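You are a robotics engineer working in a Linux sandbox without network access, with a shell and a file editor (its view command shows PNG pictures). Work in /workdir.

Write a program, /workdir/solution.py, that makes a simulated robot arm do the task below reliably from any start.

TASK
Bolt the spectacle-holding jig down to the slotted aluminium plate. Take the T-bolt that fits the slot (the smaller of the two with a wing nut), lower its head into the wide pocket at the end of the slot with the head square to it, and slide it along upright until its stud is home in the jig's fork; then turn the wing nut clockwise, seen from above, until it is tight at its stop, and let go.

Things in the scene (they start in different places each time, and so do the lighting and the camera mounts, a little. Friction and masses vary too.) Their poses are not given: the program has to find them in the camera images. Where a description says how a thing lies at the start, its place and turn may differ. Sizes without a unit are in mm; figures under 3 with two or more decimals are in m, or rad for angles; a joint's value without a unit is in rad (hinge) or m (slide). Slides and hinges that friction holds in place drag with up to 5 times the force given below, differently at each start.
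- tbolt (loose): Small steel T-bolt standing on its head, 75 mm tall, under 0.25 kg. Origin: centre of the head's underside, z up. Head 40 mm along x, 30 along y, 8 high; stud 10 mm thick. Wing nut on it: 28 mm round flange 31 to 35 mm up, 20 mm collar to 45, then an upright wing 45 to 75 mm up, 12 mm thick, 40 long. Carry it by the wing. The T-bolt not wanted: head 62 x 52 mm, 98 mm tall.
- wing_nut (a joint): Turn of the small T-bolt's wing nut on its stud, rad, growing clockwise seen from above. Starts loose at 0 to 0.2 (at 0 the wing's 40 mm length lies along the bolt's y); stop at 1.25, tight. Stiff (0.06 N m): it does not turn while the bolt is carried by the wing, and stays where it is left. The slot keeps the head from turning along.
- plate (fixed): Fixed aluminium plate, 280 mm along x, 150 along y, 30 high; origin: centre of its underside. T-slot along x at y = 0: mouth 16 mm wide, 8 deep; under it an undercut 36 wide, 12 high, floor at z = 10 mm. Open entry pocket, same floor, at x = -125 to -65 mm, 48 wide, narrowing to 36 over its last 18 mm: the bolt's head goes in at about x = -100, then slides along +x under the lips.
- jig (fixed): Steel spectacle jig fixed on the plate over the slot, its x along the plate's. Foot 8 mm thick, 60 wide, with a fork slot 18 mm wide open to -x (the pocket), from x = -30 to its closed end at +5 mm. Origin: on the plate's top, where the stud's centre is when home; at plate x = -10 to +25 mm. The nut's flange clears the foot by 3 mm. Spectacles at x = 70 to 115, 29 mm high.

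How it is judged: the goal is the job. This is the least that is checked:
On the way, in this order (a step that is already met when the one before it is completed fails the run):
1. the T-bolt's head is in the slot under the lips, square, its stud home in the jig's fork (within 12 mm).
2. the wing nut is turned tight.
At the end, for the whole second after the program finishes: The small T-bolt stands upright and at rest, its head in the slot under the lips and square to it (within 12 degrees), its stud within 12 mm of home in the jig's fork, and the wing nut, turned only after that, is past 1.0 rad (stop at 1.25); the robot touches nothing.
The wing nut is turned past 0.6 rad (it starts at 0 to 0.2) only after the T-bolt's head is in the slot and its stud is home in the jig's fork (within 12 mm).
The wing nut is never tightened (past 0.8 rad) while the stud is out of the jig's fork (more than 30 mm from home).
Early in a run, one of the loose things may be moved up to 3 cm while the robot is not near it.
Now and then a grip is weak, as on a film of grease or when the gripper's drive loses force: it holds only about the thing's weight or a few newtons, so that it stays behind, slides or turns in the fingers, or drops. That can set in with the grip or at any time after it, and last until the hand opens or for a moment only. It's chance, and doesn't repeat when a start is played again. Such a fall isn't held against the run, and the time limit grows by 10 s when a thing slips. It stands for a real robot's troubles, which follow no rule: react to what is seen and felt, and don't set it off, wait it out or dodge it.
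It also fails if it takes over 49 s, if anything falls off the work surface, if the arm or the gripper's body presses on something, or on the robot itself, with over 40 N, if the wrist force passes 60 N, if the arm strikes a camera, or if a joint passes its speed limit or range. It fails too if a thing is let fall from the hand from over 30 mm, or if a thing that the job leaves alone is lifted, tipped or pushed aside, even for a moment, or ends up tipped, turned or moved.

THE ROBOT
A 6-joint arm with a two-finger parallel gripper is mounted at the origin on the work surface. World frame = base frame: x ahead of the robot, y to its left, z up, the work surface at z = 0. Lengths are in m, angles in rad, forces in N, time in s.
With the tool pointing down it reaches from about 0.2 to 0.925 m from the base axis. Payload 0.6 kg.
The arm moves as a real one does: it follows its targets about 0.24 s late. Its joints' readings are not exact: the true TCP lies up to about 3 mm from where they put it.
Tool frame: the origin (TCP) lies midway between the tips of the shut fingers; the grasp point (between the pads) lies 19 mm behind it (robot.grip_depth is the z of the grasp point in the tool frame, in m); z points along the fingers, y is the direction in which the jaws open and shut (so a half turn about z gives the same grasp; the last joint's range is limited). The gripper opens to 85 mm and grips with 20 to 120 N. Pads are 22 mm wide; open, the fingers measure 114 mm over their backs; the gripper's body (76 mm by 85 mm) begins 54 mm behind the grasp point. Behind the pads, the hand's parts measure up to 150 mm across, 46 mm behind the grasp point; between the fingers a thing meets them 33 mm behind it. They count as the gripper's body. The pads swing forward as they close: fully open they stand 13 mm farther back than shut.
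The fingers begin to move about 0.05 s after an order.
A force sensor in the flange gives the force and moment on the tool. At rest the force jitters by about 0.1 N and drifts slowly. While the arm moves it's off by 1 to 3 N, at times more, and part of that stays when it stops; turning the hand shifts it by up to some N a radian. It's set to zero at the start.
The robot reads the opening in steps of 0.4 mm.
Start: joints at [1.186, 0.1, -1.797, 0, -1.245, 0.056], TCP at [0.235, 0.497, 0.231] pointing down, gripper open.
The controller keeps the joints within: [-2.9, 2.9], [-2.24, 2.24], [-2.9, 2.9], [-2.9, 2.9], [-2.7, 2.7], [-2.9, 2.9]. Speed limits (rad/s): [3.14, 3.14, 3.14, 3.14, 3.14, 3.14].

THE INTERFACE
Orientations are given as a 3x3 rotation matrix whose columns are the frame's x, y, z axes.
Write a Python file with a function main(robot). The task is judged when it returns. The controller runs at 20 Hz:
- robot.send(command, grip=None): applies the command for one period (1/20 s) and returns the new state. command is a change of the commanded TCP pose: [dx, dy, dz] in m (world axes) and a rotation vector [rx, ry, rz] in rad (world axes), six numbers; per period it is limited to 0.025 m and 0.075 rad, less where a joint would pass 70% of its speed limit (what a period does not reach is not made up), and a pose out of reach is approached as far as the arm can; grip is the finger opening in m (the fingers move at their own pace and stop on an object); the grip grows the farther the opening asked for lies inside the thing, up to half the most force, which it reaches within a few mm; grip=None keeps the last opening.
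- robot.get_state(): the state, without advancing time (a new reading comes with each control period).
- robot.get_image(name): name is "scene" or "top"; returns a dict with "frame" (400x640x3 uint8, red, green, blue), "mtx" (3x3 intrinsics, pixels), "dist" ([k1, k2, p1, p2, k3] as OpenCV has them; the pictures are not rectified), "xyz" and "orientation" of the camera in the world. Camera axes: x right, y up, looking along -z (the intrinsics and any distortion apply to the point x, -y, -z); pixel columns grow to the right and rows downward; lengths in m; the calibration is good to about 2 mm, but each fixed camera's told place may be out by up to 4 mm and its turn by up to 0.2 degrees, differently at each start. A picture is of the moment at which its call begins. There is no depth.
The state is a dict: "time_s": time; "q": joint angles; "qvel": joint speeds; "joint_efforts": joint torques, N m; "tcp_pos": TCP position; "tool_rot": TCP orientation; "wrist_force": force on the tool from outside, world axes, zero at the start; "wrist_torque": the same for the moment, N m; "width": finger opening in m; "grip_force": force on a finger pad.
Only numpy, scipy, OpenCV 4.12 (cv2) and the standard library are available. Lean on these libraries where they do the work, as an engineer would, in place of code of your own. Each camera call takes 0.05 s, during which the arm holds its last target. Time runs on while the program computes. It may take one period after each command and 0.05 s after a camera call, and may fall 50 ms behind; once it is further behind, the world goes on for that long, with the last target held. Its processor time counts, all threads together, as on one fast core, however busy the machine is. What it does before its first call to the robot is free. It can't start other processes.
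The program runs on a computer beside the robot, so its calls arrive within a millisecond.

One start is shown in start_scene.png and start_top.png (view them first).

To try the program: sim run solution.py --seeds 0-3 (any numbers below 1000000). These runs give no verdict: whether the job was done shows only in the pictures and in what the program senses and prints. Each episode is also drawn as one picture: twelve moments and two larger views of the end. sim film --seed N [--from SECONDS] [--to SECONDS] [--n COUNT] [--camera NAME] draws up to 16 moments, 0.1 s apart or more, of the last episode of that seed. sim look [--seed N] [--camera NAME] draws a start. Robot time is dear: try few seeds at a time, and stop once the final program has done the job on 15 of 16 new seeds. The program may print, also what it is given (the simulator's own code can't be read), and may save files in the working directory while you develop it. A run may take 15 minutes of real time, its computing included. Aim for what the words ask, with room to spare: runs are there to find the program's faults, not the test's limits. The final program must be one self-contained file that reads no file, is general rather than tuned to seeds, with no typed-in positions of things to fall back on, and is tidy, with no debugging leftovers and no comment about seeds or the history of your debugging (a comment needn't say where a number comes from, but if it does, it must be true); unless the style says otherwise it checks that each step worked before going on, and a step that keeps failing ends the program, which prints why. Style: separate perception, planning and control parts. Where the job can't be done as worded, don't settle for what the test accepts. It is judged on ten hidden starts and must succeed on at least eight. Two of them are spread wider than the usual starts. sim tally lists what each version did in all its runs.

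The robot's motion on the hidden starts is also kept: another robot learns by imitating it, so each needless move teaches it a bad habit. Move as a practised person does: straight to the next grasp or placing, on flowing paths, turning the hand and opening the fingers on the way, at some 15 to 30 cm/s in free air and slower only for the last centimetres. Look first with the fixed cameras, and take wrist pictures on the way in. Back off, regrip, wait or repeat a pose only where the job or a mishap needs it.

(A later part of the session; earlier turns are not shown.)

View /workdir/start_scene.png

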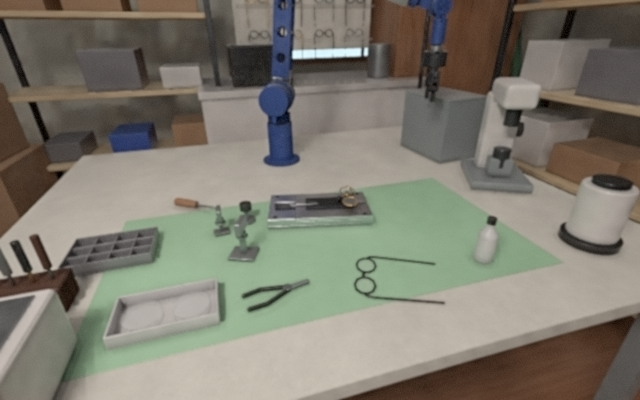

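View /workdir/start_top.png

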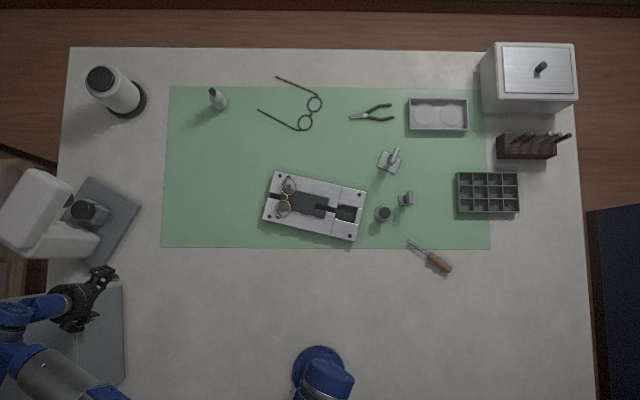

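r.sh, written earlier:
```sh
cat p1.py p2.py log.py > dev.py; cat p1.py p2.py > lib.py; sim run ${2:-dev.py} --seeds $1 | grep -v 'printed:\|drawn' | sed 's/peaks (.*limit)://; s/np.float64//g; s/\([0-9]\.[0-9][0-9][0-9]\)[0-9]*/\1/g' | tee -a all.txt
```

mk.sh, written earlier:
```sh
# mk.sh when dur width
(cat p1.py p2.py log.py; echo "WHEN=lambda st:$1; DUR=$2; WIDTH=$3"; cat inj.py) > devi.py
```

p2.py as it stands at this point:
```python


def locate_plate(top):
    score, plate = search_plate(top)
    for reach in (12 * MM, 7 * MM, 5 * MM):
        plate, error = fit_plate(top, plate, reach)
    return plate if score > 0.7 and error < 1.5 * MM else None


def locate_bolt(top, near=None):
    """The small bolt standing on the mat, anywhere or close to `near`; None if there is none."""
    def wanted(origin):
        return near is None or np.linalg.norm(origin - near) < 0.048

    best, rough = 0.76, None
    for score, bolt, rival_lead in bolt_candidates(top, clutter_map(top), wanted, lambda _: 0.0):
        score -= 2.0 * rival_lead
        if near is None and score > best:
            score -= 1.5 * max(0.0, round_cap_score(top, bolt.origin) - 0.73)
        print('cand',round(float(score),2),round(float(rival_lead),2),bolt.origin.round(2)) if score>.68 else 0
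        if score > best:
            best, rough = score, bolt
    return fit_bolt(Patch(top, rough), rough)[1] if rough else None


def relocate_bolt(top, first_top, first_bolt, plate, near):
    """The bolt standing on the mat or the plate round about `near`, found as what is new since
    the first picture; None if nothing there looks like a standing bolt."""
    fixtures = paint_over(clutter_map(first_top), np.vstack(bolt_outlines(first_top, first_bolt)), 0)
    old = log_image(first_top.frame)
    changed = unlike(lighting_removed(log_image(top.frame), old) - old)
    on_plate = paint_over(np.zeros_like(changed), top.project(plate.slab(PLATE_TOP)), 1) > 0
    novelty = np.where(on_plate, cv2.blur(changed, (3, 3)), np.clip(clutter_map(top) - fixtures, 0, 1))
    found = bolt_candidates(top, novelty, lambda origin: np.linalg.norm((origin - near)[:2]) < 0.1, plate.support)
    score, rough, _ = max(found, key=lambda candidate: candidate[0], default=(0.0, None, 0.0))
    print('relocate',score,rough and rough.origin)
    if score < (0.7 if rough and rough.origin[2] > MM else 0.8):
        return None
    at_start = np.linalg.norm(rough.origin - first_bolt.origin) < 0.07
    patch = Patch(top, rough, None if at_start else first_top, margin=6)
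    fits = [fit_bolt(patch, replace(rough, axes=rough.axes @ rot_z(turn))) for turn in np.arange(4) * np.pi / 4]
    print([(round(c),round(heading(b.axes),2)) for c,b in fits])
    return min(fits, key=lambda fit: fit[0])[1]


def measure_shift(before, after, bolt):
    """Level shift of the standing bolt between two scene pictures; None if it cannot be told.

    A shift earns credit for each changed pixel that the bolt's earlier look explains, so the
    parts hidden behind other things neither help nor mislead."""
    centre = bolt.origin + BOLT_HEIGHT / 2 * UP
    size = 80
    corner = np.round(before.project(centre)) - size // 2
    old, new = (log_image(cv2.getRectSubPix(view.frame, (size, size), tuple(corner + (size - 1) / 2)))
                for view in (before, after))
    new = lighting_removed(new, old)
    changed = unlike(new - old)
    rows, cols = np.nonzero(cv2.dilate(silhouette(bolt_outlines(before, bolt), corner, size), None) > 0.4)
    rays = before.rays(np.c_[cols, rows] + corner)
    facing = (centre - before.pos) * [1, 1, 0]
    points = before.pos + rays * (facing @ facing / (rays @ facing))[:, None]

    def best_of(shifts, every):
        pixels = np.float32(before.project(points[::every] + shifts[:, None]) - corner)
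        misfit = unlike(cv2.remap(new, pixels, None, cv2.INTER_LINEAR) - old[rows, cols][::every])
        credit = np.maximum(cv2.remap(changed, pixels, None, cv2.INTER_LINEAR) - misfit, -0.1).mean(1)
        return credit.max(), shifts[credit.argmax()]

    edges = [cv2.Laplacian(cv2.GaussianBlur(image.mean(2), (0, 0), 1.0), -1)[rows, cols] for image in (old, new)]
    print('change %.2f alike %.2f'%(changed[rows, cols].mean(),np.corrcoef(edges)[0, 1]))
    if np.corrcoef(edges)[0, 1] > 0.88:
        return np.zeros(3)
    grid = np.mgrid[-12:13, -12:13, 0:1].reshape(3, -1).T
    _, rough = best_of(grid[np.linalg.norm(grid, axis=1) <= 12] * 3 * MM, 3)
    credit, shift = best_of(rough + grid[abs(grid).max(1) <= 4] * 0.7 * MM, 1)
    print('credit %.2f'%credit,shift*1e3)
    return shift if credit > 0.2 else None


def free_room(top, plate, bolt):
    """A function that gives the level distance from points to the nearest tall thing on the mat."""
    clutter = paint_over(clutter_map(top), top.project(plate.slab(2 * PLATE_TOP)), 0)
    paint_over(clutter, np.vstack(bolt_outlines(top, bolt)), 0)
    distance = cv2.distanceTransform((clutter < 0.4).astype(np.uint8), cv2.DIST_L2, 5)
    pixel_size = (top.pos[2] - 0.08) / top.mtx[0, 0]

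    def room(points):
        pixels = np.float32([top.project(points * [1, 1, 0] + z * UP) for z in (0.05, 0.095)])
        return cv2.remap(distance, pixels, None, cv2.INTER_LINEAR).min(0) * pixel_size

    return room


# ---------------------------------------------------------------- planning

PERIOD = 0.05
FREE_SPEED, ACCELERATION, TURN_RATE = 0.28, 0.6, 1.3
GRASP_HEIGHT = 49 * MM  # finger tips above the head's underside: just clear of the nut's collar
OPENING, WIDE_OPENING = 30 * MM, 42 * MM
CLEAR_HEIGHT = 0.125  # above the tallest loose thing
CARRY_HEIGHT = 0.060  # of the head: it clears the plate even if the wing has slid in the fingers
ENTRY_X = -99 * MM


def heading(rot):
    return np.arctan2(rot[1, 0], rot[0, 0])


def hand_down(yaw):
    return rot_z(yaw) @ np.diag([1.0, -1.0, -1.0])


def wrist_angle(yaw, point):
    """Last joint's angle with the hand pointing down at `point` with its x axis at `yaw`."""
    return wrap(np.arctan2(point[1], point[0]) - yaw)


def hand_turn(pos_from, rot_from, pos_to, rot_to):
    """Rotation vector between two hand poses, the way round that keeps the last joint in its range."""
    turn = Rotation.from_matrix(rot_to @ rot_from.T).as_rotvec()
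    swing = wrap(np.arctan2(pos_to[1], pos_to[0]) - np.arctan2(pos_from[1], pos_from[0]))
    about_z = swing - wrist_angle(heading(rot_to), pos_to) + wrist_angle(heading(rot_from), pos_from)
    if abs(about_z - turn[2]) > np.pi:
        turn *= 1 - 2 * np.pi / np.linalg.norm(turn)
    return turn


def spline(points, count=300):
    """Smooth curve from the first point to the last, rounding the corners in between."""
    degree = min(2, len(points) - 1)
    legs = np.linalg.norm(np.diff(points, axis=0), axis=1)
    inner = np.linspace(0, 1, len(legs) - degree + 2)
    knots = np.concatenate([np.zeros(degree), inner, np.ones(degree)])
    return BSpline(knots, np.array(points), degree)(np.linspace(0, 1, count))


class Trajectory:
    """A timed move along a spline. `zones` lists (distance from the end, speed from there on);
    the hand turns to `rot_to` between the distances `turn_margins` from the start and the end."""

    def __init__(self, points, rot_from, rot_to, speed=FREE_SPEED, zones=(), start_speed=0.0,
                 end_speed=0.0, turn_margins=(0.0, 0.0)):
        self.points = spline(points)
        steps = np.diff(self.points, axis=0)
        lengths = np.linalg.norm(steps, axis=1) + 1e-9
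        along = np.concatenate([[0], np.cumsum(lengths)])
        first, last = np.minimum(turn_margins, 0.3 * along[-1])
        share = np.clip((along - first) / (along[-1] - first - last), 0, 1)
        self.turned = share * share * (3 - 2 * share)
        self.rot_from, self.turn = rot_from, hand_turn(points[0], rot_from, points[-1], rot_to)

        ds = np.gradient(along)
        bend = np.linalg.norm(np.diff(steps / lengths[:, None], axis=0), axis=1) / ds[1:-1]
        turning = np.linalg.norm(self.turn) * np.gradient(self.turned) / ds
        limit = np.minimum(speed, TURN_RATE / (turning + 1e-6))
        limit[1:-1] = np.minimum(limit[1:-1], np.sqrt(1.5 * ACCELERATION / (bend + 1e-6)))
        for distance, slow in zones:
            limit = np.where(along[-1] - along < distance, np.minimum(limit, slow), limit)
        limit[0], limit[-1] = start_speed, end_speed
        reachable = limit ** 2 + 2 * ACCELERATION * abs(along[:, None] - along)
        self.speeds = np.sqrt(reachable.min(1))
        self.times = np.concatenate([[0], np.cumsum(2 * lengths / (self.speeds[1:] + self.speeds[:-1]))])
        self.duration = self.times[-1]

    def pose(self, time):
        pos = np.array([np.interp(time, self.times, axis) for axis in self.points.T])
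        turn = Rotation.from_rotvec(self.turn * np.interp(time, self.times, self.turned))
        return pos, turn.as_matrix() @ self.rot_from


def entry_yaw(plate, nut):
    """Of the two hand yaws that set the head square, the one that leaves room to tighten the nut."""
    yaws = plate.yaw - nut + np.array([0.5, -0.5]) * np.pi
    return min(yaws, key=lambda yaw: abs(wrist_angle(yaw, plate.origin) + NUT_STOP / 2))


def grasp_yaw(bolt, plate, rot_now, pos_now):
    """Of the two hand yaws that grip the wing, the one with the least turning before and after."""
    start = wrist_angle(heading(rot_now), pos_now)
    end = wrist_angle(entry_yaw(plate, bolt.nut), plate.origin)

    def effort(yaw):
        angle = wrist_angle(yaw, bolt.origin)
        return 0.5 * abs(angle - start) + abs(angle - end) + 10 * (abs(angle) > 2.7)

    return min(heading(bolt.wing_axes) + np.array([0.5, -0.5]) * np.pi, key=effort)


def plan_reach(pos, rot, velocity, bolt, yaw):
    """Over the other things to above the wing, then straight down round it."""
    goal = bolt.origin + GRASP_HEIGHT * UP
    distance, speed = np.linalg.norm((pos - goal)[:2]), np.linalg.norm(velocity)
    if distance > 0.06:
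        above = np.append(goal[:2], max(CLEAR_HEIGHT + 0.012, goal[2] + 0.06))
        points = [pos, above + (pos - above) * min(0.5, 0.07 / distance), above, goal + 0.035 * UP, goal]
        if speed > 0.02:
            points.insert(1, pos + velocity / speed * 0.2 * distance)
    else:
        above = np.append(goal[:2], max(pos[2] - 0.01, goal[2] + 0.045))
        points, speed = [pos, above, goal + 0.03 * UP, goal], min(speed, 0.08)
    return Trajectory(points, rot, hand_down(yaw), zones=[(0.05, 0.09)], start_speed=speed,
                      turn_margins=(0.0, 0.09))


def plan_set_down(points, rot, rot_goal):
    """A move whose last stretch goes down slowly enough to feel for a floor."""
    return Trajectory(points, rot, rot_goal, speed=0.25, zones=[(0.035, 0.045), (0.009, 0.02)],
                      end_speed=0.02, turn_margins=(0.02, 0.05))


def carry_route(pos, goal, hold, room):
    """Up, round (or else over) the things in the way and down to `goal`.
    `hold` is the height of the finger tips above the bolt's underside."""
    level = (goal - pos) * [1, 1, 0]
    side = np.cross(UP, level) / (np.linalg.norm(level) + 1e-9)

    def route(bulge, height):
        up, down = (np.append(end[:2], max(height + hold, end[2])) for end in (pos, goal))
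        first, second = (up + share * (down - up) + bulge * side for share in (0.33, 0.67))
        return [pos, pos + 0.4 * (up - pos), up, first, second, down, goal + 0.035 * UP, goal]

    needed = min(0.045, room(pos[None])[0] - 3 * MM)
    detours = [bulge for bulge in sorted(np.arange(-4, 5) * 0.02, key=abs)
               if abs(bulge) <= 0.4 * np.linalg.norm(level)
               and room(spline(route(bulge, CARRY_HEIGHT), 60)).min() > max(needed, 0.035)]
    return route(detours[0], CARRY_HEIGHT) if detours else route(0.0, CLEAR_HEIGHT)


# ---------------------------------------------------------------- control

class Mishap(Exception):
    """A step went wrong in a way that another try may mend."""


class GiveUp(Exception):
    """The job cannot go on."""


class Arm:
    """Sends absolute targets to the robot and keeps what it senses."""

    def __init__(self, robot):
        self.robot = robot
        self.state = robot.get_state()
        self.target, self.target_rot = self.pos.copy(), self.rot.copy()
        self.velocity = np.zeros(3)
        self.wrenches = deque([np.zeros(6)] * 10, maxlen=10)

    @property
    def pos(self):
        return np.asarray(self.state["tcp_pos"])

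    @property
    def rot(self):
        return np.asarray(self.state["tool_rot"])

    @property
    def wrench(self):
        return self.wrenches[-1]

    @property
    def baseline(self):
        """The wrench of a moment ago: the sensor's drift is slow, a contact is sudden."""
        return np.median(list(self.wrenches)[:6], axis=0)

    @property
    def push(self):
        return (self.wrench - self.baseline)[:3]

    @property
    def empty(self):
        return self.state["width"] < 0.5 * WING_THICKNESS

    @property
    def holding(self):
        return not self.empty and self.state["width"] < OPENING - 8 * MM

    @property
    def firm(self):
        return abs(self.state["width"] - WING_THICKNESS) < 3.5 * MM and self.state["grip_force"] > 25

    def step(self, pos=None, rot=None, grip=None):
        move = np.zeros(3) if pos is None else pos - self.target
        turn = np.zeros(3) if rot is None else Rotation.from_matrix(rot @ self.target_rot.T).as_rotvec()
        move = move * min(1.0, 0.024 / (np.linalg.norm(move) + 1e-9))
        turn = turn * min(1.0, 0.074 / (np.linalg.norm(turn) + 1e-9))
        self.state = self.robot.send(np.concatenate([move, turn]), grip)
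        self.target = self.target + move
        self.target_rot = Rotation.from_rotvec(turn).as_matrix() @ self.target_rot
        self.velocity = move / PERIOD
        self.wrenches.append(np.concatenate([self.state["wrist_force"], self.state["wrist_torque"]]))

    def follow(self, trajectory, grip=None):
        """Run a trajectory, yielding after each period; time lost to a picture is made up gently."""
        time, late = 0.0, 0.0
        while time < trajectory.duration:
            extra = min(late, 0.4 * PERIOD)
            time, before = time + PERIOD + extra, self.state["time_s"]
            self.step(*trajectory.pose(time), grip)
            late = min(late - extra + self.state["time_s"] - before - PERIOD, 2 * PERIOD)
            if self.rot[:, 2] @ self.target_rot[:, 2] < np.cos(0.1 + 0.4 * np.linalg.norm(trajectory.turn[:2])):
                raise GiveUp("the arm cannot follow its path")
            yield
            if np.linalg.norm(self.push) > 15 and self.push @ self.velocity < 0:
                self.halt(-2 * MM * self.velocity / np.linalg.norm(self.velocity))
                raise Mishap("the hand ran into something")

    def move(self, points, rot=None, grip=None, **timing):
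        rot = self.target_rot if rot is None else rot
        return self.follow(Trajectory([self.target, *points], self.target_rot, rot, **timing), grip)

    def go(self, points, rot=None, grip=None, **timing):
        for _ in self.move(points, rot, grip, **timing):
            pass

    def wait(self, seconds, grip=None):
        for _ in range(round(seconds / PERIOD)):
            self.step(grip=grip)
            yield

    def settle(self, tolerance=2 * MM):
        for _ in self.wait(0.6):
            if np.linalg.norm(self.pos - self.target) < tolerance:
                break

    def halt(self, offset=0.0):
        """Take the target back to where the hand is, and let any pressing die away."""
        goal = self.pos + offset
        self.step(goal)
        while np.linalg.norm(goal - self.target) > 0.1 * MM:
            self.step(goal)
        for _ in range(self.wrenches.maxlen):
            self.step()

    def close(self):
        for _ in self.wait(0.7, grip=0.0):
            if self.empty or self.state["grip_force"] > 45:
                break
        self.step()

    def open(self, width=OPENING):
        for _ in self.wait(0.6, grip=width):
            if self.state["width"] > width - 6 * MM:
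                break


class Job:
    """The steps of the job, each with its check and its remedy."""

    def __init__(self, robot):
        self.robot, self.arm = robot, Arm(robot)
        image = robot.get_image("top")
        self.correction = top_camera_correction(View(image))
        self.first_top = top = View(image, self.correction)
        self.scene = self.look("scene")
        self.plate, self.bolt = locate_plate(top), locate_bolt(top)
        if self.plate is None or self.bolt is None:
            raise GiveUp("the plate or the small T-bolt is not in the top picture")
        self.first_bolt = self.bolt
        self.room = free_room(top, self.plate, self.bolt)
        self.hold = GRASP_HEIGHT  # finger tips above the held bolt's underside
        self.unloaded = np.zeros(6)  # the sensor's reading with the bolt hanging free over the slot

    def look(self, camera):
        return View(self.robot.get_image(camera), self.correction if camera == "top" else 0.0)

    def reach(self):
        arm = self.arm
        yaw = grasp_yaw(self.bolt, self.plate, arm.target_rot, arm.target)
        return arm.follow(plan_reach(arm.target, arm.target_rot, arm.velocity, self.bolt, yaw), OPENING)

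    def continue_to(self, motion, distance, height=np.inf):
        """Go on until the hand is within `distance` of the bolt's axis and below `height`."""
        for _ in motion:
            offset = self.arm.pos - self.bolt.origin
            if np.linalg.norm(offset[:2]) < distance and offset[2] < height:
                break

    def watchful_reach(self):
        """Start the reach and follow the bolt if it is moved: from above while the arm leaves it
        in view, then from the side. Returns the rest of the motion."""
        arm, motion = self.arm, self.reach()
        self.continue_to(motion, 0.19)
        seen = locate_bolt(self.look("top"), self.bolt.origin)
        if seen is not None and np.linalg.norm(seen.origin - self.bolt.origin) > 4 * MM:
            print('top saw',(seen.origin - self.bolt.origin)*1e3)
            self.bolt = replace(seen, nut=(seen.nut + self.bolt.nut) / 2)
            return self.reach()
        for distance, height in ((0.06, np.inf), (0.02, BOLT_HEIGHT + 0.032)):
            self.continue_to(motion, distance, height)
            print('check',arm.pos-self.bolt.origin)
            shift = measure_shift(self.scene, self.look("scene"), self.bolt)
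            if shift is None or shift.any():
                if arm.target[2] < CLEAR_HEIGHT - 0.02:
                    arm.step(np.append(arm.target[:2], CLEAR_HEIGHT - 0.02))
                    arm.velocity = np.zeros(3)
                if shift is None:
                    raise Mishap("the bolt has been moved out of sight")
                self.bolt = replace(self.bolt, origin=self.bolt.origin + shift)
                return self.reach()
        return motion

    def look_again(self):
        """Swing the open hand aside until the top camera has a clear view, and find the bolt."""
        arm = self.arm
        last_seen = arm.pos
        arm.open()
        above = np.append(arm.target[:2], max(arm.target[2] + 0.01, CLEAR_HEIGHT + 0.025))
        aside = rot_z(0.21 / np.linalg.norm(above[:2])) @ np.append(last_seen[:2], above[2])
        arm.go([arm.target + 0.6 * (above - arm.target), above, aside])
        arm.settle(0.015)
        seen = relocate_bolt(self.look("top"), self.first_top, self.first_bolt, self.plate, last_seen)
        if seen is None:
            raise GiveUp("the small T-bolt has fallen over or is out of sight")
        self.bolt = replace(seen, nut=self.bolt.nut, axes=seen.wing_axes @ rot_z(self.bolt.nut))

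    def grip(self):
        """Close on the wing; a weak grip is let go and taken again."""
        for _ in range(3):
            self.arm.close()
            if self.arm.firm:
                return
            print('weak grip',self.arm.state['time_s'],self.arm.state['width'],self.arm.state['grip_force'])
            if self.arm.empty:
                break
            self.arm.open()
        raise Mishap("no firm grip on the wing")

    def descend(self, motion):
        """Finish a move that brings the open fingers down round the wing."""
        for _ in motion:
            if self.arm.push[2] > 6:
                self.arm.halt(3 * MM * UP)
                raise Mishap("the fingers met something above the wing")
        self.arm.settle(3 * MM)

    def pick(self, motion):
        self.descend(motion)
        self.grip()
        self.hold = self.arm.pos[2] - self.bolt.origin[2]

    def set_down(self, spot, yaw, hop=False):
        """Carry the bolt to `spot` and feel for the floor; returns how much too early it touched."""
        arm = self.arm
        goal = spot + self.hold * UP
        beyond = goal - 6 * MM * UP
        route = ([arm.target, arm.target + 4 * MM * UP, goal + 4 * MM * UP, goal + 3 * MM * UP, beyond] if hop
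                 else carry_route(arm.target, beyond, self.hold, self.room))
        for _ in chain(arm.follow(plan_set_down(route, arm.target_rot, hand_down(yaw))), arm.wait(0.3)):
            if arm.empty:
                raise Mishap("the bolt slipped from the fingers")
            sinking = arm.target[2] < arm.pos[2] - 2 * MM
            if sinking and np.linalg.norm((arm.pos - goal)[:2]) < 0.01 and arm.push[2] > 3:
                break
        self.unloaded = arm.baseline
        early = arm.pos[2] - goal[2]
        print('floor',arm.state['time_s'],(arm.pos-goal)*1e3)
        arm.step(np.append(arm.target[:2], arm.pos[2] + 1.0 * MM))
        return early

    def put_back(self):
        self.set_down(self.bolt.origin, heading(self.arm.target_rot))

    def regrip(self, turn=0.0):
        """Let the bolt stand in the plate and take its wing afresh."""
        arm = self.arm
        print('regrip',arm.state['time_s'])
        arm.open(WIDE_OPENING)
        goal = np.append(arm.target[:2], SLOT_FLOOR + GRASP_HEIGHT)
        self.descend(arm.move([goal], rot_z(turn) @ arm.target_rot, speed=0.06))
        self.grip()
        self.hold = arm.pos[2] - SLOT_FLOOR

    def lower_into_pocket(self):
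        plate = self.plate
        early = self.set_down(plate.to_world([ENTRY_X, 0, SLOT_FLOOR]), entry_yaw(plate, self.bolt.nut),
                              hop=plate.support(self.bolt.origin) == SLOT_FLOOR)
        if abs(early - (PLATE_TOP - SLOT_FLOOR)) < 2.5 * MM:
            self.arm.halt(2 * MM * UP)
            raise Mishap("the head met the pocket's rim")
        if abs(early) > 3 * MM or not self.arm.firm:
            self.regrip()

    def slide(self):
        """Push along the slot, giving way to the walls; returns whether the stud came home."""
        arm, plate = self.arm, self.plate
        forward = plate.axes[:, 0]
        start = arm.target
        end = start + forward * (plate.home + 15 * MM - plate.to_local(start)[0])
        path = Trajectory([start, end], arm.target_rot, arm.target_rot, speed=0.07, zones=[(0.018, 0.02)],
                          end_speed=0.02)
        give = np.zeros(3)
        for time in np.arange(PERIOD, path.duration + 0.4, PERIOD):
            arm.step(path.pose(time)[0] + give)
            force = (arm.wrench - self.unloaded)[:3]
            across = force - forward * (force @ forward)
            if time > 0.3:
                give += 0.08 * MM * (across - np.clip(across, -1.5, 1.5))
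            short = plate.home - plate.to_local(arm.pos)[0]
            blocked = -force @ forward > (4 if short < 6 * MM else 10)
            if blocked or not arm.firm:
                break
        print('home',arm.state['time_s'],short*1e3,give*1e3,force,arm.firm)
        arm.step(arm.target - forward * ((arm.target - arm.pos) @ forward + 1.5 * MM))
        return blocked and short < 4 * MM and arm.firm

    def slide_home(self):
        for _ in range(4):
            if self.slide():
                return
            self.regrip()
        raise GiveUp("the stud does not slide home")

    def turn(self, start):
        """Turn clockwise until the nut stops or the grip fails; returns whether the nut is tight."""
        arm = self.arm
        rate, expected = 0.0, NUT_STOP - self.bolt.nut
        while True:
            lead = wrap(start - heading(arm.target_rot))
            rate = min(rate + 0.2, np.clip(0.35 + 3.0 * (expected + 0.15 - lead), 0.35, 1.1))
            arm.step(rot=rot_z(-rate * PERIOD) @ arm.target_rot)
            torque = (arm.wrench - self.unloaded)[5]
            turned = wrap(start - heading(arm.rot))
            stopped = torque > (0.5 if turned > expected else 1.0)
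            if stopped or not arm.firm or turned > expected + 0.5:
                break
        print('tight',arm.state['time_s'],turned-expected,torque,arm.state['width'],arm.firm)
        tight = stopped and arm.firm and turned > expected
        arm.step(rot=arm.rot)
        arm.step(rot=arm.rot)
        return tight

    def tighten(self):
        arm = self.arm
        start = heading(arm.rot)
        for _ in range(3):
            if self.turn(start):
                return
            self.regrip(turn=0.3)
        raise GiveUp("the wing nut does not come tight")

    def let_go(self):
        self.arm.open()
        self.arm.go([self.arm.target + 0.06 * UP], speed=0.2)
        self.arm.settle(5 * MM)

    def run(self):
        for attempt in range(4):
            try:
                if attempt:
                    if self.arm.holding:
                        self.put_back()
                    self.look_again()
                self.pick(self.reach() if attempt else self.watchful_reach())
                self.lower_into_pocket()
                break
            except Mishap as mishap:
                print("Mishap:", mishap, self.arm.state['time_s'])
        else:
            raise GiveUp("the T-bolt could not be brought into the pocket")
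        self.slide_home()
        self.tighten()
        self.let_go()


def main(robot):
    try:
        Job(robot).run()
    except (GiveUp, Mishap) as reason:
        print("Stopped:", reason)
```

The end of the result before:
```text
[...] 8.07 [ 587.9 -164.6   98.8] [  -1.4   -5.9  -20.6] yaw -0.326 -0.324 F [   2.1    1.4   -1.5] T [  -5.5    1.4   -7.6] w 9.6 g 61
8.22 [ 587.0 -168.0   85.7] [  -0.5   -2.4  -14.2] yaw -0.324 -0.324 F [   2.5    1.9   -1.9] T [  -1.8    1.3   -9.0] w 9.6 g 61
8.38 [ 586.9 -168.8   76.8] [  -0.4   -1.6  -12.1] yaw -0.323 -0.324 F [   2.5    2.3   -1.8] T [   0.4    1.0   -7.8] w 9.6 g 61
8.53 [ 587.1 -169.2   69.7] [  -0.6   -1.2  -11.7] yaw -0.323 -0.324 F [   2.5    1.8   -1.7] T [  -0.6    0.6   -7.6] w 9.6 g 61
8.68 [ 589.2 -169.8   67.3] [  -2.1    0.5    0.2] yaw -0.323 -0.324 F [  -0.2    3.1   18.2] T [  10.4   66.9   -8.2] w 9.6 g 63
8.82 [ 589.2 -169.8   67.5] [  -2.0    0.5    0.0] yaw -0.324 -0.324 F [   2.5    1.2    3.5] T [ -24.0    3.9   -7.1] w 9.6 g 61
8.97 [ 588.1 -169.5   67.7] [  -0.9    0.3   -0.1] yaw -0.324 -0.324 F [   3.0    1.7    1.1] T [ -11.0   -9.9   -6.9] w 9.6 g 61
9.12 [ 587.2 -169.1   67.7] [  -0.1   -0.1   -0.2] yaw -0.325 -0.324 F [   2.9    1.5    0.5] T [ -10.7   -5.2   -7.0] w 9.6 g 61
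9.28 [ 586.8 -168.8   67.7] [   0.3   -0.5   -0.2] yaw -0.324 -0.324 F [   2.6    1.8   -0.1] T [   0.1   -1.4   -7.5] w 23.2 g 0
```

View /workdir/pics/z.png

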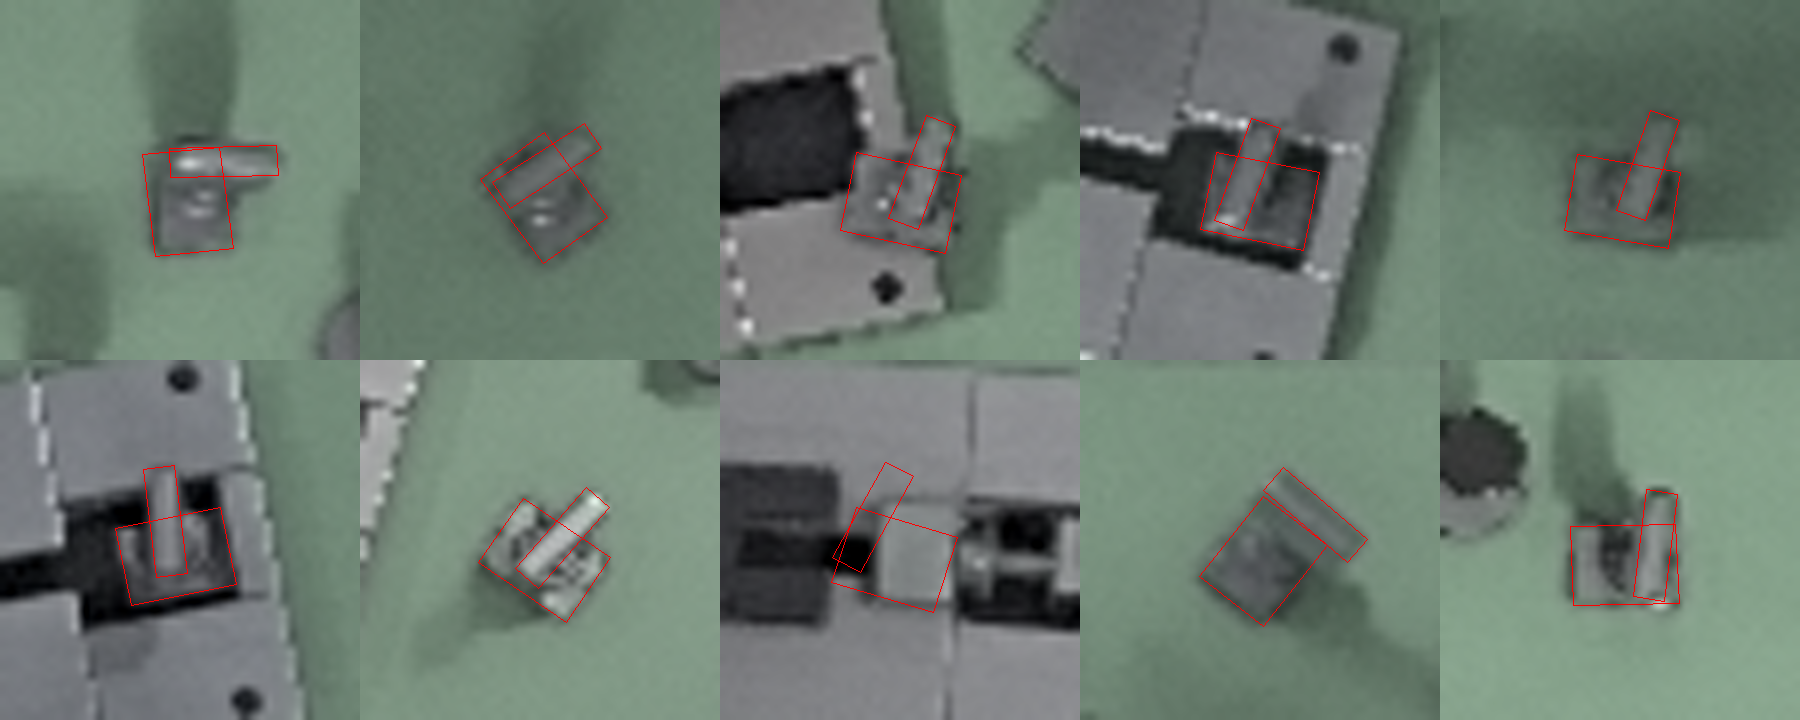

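```bash
cd /workdir; python3 - <<'E'
def sub(a,b,new):
    global s
    i=s.index(a); j=s.index(b,i) if b else len(s); s=s[:i]+new+s[j:]
def rep(a,b):
    global s
    assert a in s,a
    s=s.replace(a,b)
s=open('p2.py').read()
rep("OPENING, WIDE_OPENING = 30 * MM, 42 * MM","OPENING = 30 * MM\nPAD_WIDTH = 22 * MM")
sub('    def set_down','    def slide(self)','''    def set_down(self, spot, yaw, direct=False, may_turn_back=False):
        """Carry the bolt to `spot` and feel for the floor; returns how much too early it touched,
        or None if the grip weakened while it was still over its old place."""
        arm = self.arm
        start, goal = arm.target, spot + self.hold * UP
        beyond = goal - 6 * MM * UP
        route = ([start, start + 4 * MM * UP, goal + 4 * MM * UP, goal + 3 * MM * UP, beyond] if direct
                 else carry_route(start, beyond, self.hold, self.room))
        for _ in chain(arm.follow(plan_set_down(route, arm.target_rot, hand_down(yaw))), arm.wait(0.3)):
            if arm.empty:
                raise Mishap("the bolt slipped from the fingers")
            if may_turn_back and not arm.firm and np.linalg.norm((arm.target - start)[:2]) < 0.02:
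                return None
            sinking = arm.target[2] < arm.pos[2] - 2 * MM
            if sinking and np.linalg.norm((arm.pos - goal)[:2]) < 0.01 and arm.push[2] > 3:
                break
        self.unloaded = arm.baseline
        early = arm.pos[2] - goal[2]
        print('floor',arm.state['time_s'],(arm.pos-goal)*1e3)
        arm.step(np.append(arm.target[:2], arm.pos[2] + 1.0 * MM))
        return early

    def put_back(self, direct=False):
        self.set_down(self.bolt.origin, heading(self.arm.target_rot), direct)

    def regrip(self, floor=SLOT_FLOOR, turn=0.0):
        """Let the bolt stand on the floor at the given height and take its wing afresh."""
        arm = self.arm
        print('regrip',arm.state['time_s'],turn)
        arm.open(max(OPENING, arm.state["width"] + 15 * MM))
        goal = np.append(arm.target[:2], floor + GRASP_HEIGHT)
        self.descend(arm.move([goal], rot_z(turn) @ arm.target_rot, speed=0.06))
        self.grip()
        self.hold = arm.pos[2] - floor

    def lower_into_pocket(self):
        spot, yaw = self.plate.to_world([ENTRY_X, 0, SLOT_FLOOR]), entry_yaw(self.plate, self.bolt.nut)
        in_pocket = self.plate.support(self.bolt.origin) == SLOT_FLOOR
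        early = self.set_down(spot, yaw, direct=in_pocket, may_turn_back=not in_pocket)
        if early is None:
            self.put_back(direct=True)
            self.regrip(floor=self.bolt.origin[2])
            early = self.set_down(spot, yaw)
        if abs(early - (PLATE_TOP - SLOT_FLOOR)) < 2.5 * MM:
            self.arm.halt(2 * MM * UP)
            raise Mishap("the head met the pocket's rim")
        if abs(early) > 3 * MM or not self.arm.firm:
            self.regrip()

''')
rep("            self.regrip(turn=0.3)\n","""            wing_lag = np.arctan(max(0.0, arm.state["width"] - WING_THICKNESS) / PAD_WIDTH)
            self.regrip(turn=wing_lag)
""")
rep("        self.rot_from, self.turn","        self.rot_from, self.turn")
open('p2.py','w').write(s)
E
# weak-drive emulation lasting until the hand opens
cat > inj.py <<'E'

_send=_Log.send
def _inj(s,c,grip=None):
    if grip is not None: s.g=grip
    st=s.r.get_state()
    if not hasattr(s,'t0') and st['grip_force']>50:
        s.t0=st['time_s']; s.when=WHEN(st); s.done=False
    if hasattr(s,'t0') and not s.done and 0<=st['time_s']-s.t0-s.when<DUR:
        if s.g>0: s.done=True
        else:
            if not hasattr(s,'said'): s.said=1; print('inject',st['time_s'],st['tcp_pos'].round(3))
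            return _send(s,c,WIDTH)
    return _send(s,c,getattr(s,'g',None))
_Log.send=_inj
E
i=0; for a in "0.2 9 0.0125 27" "1.6 0.17 0.016 9" "2.1 0.17 0.016 10" "1.75 0.25 0.02 14" "3.6 9 0.0125 28" "6.0 9 0.0125 29" "1.0 0.06 0.013 30"; do set -- $a; i=$((i+1)); bash mk.sh $1 $2 $3; cp devi.py devi$i.py; (bash r.sh $4 devi$i.py | grep -v 'change\|check\|detours\|cand' > oo$i.txt) ; done; cat oo?.txt
```

```text
seed 27: ran (16.67 s, 0.12 s of it while the program computed)
   {'wrist_N': 8.85, 'joint_speed': 0.42}
    top saw [ 11.974 -25.226   0.        ]
    inject 4.866 [ 0.522 -0.263  0.051]
    floor 6.216 [ 0.230  0.591 -4.562]
    regrip 6.266 0.0
    floor 10.116 [ 0.626  0.494 -0.253]
    home 12.416 -1.859 [0. 0. 0.] [-0.439 -4.615   0.151] True
    tight 14.266 0.209 0.636 0.011 True
    LOG data/run222244622.pkl
1 run
seed 9: ran (10.05 s)
   {'wrist_N': 4.22, 'joint_speed': 0.31}
    top saw [17.958  6.940  0.        ]
    inject 6.4 [ 0.485 -0.175  0.113]
    Mishap: the bolt slipped from the fingers 6.75
    relocate 0.647 [ 0.593 -0.044  0.03      ]
    Stopped: the small T-bolt has fallen over or is out of sight
    LOG data/run222290153.pkl
1 run
seed 10: ran (23.27 s, 0.07 s of it while the program computed)
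   {'wrist_N': 30.44, 'joint_speed': 0.33}
    inject 6.216 [0.524 0.084 0.092]
    floor 6.516 [ 1.018   0.321 17.524]
    Mishap: the head met the pocket's rim 7.116
    floor 9.366 [ 0.616   1.113 17.997]
    relocate 0.984 [ 0.416 -0.135  0.        ]
    [(148, (1.37)), (183, (1.73)), (216, (2.92)), (205, (-2.5))]
    floor 16.716 [ 0.408  0.567 -0.275 ]
    home 19.016 -5.697 [-3.404  0.          0.        ] [-2.456e+00 -4.134e+00  2.912e-03] True
    tight 20.866 0.191 0.711 0.011 True
    LOG data/run222374279.pkl
1 run
seed 14: ran (18.99 s, 0.19 s of it while the program computed)
   {'wrist_N': 25.64, 'joint_speed': 0.33}
    top saw [21.225 -5.614   0.        ]
    inject 6.141 [0.577 0.07  0.106]
    floor 6.541 [ 1.601  0.197 23.908]
    regrip 6.591 0.0
    Mishap: the fingers met something above the wing 7.691
    relocate 0.727 [0.573 0.076 0.01      ]
    [(176, (1.81)), (223, (2.08)), (310, (-3.11)), (293, (-2.33))]
    floor 12.641 [0.604 0.510 0.004  ]
    home 14.791 -1.728 [0. 0. 0.] [ 1.026 -4.130 -0.224] True
    tight 16.591 0.203 0.602 0.010 True
    LOG data/run222444429.pkl
1 run
seed 28: ran (15.87 s, 0.07 s of it while the program computed)
   {'wrist_N': 8.83, 'joint_speed': 0.33}
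    credit 0.35 [-18.   12.7   0. ]
    inject 8.666 [0.572 0.19  0.065]
    floor 9.166 [ 0.308  0.660 -4.417]
    regrip 9.216 0.0
    home 11.616 -1.812 [ 0.          0.         -0.734] [-0.711 -4.065  3.533] True
    tight 13.466 0.211 0.695 0.011 True
    LOG data/run222501731.pkl
1 run
seed 29: ran (14.5 s)
   {'wrist_N': 12.03, 'joint_speed': 0.33}
    credit 0.42 [-9.  28.4  0. ]
    floor 7.2 [ 0.658   0.565 -0.377]
    home 9.1 -2.628 [0. 0. 0.] [-1.780   -4.198 -0.159] True
    inject 10.4 [0.552 0.02  0.062]
    tight 10.5 -0.045 0.080 0.012 False
    regrip 10.6 0.023
    tight 12.1 0.198 0.538 0.010 True
    LOG data/run222550332.pkl
1 run
seed 30: ran (1.52 s, 0.07 s of it while the program computed)
   {'wrist_N': 0.02, 'joint_speed': 0.0}
    Stopped: the plate or the small T-bolt is not in the top picture
    LOG data/run222569019.pkl
1 run
```

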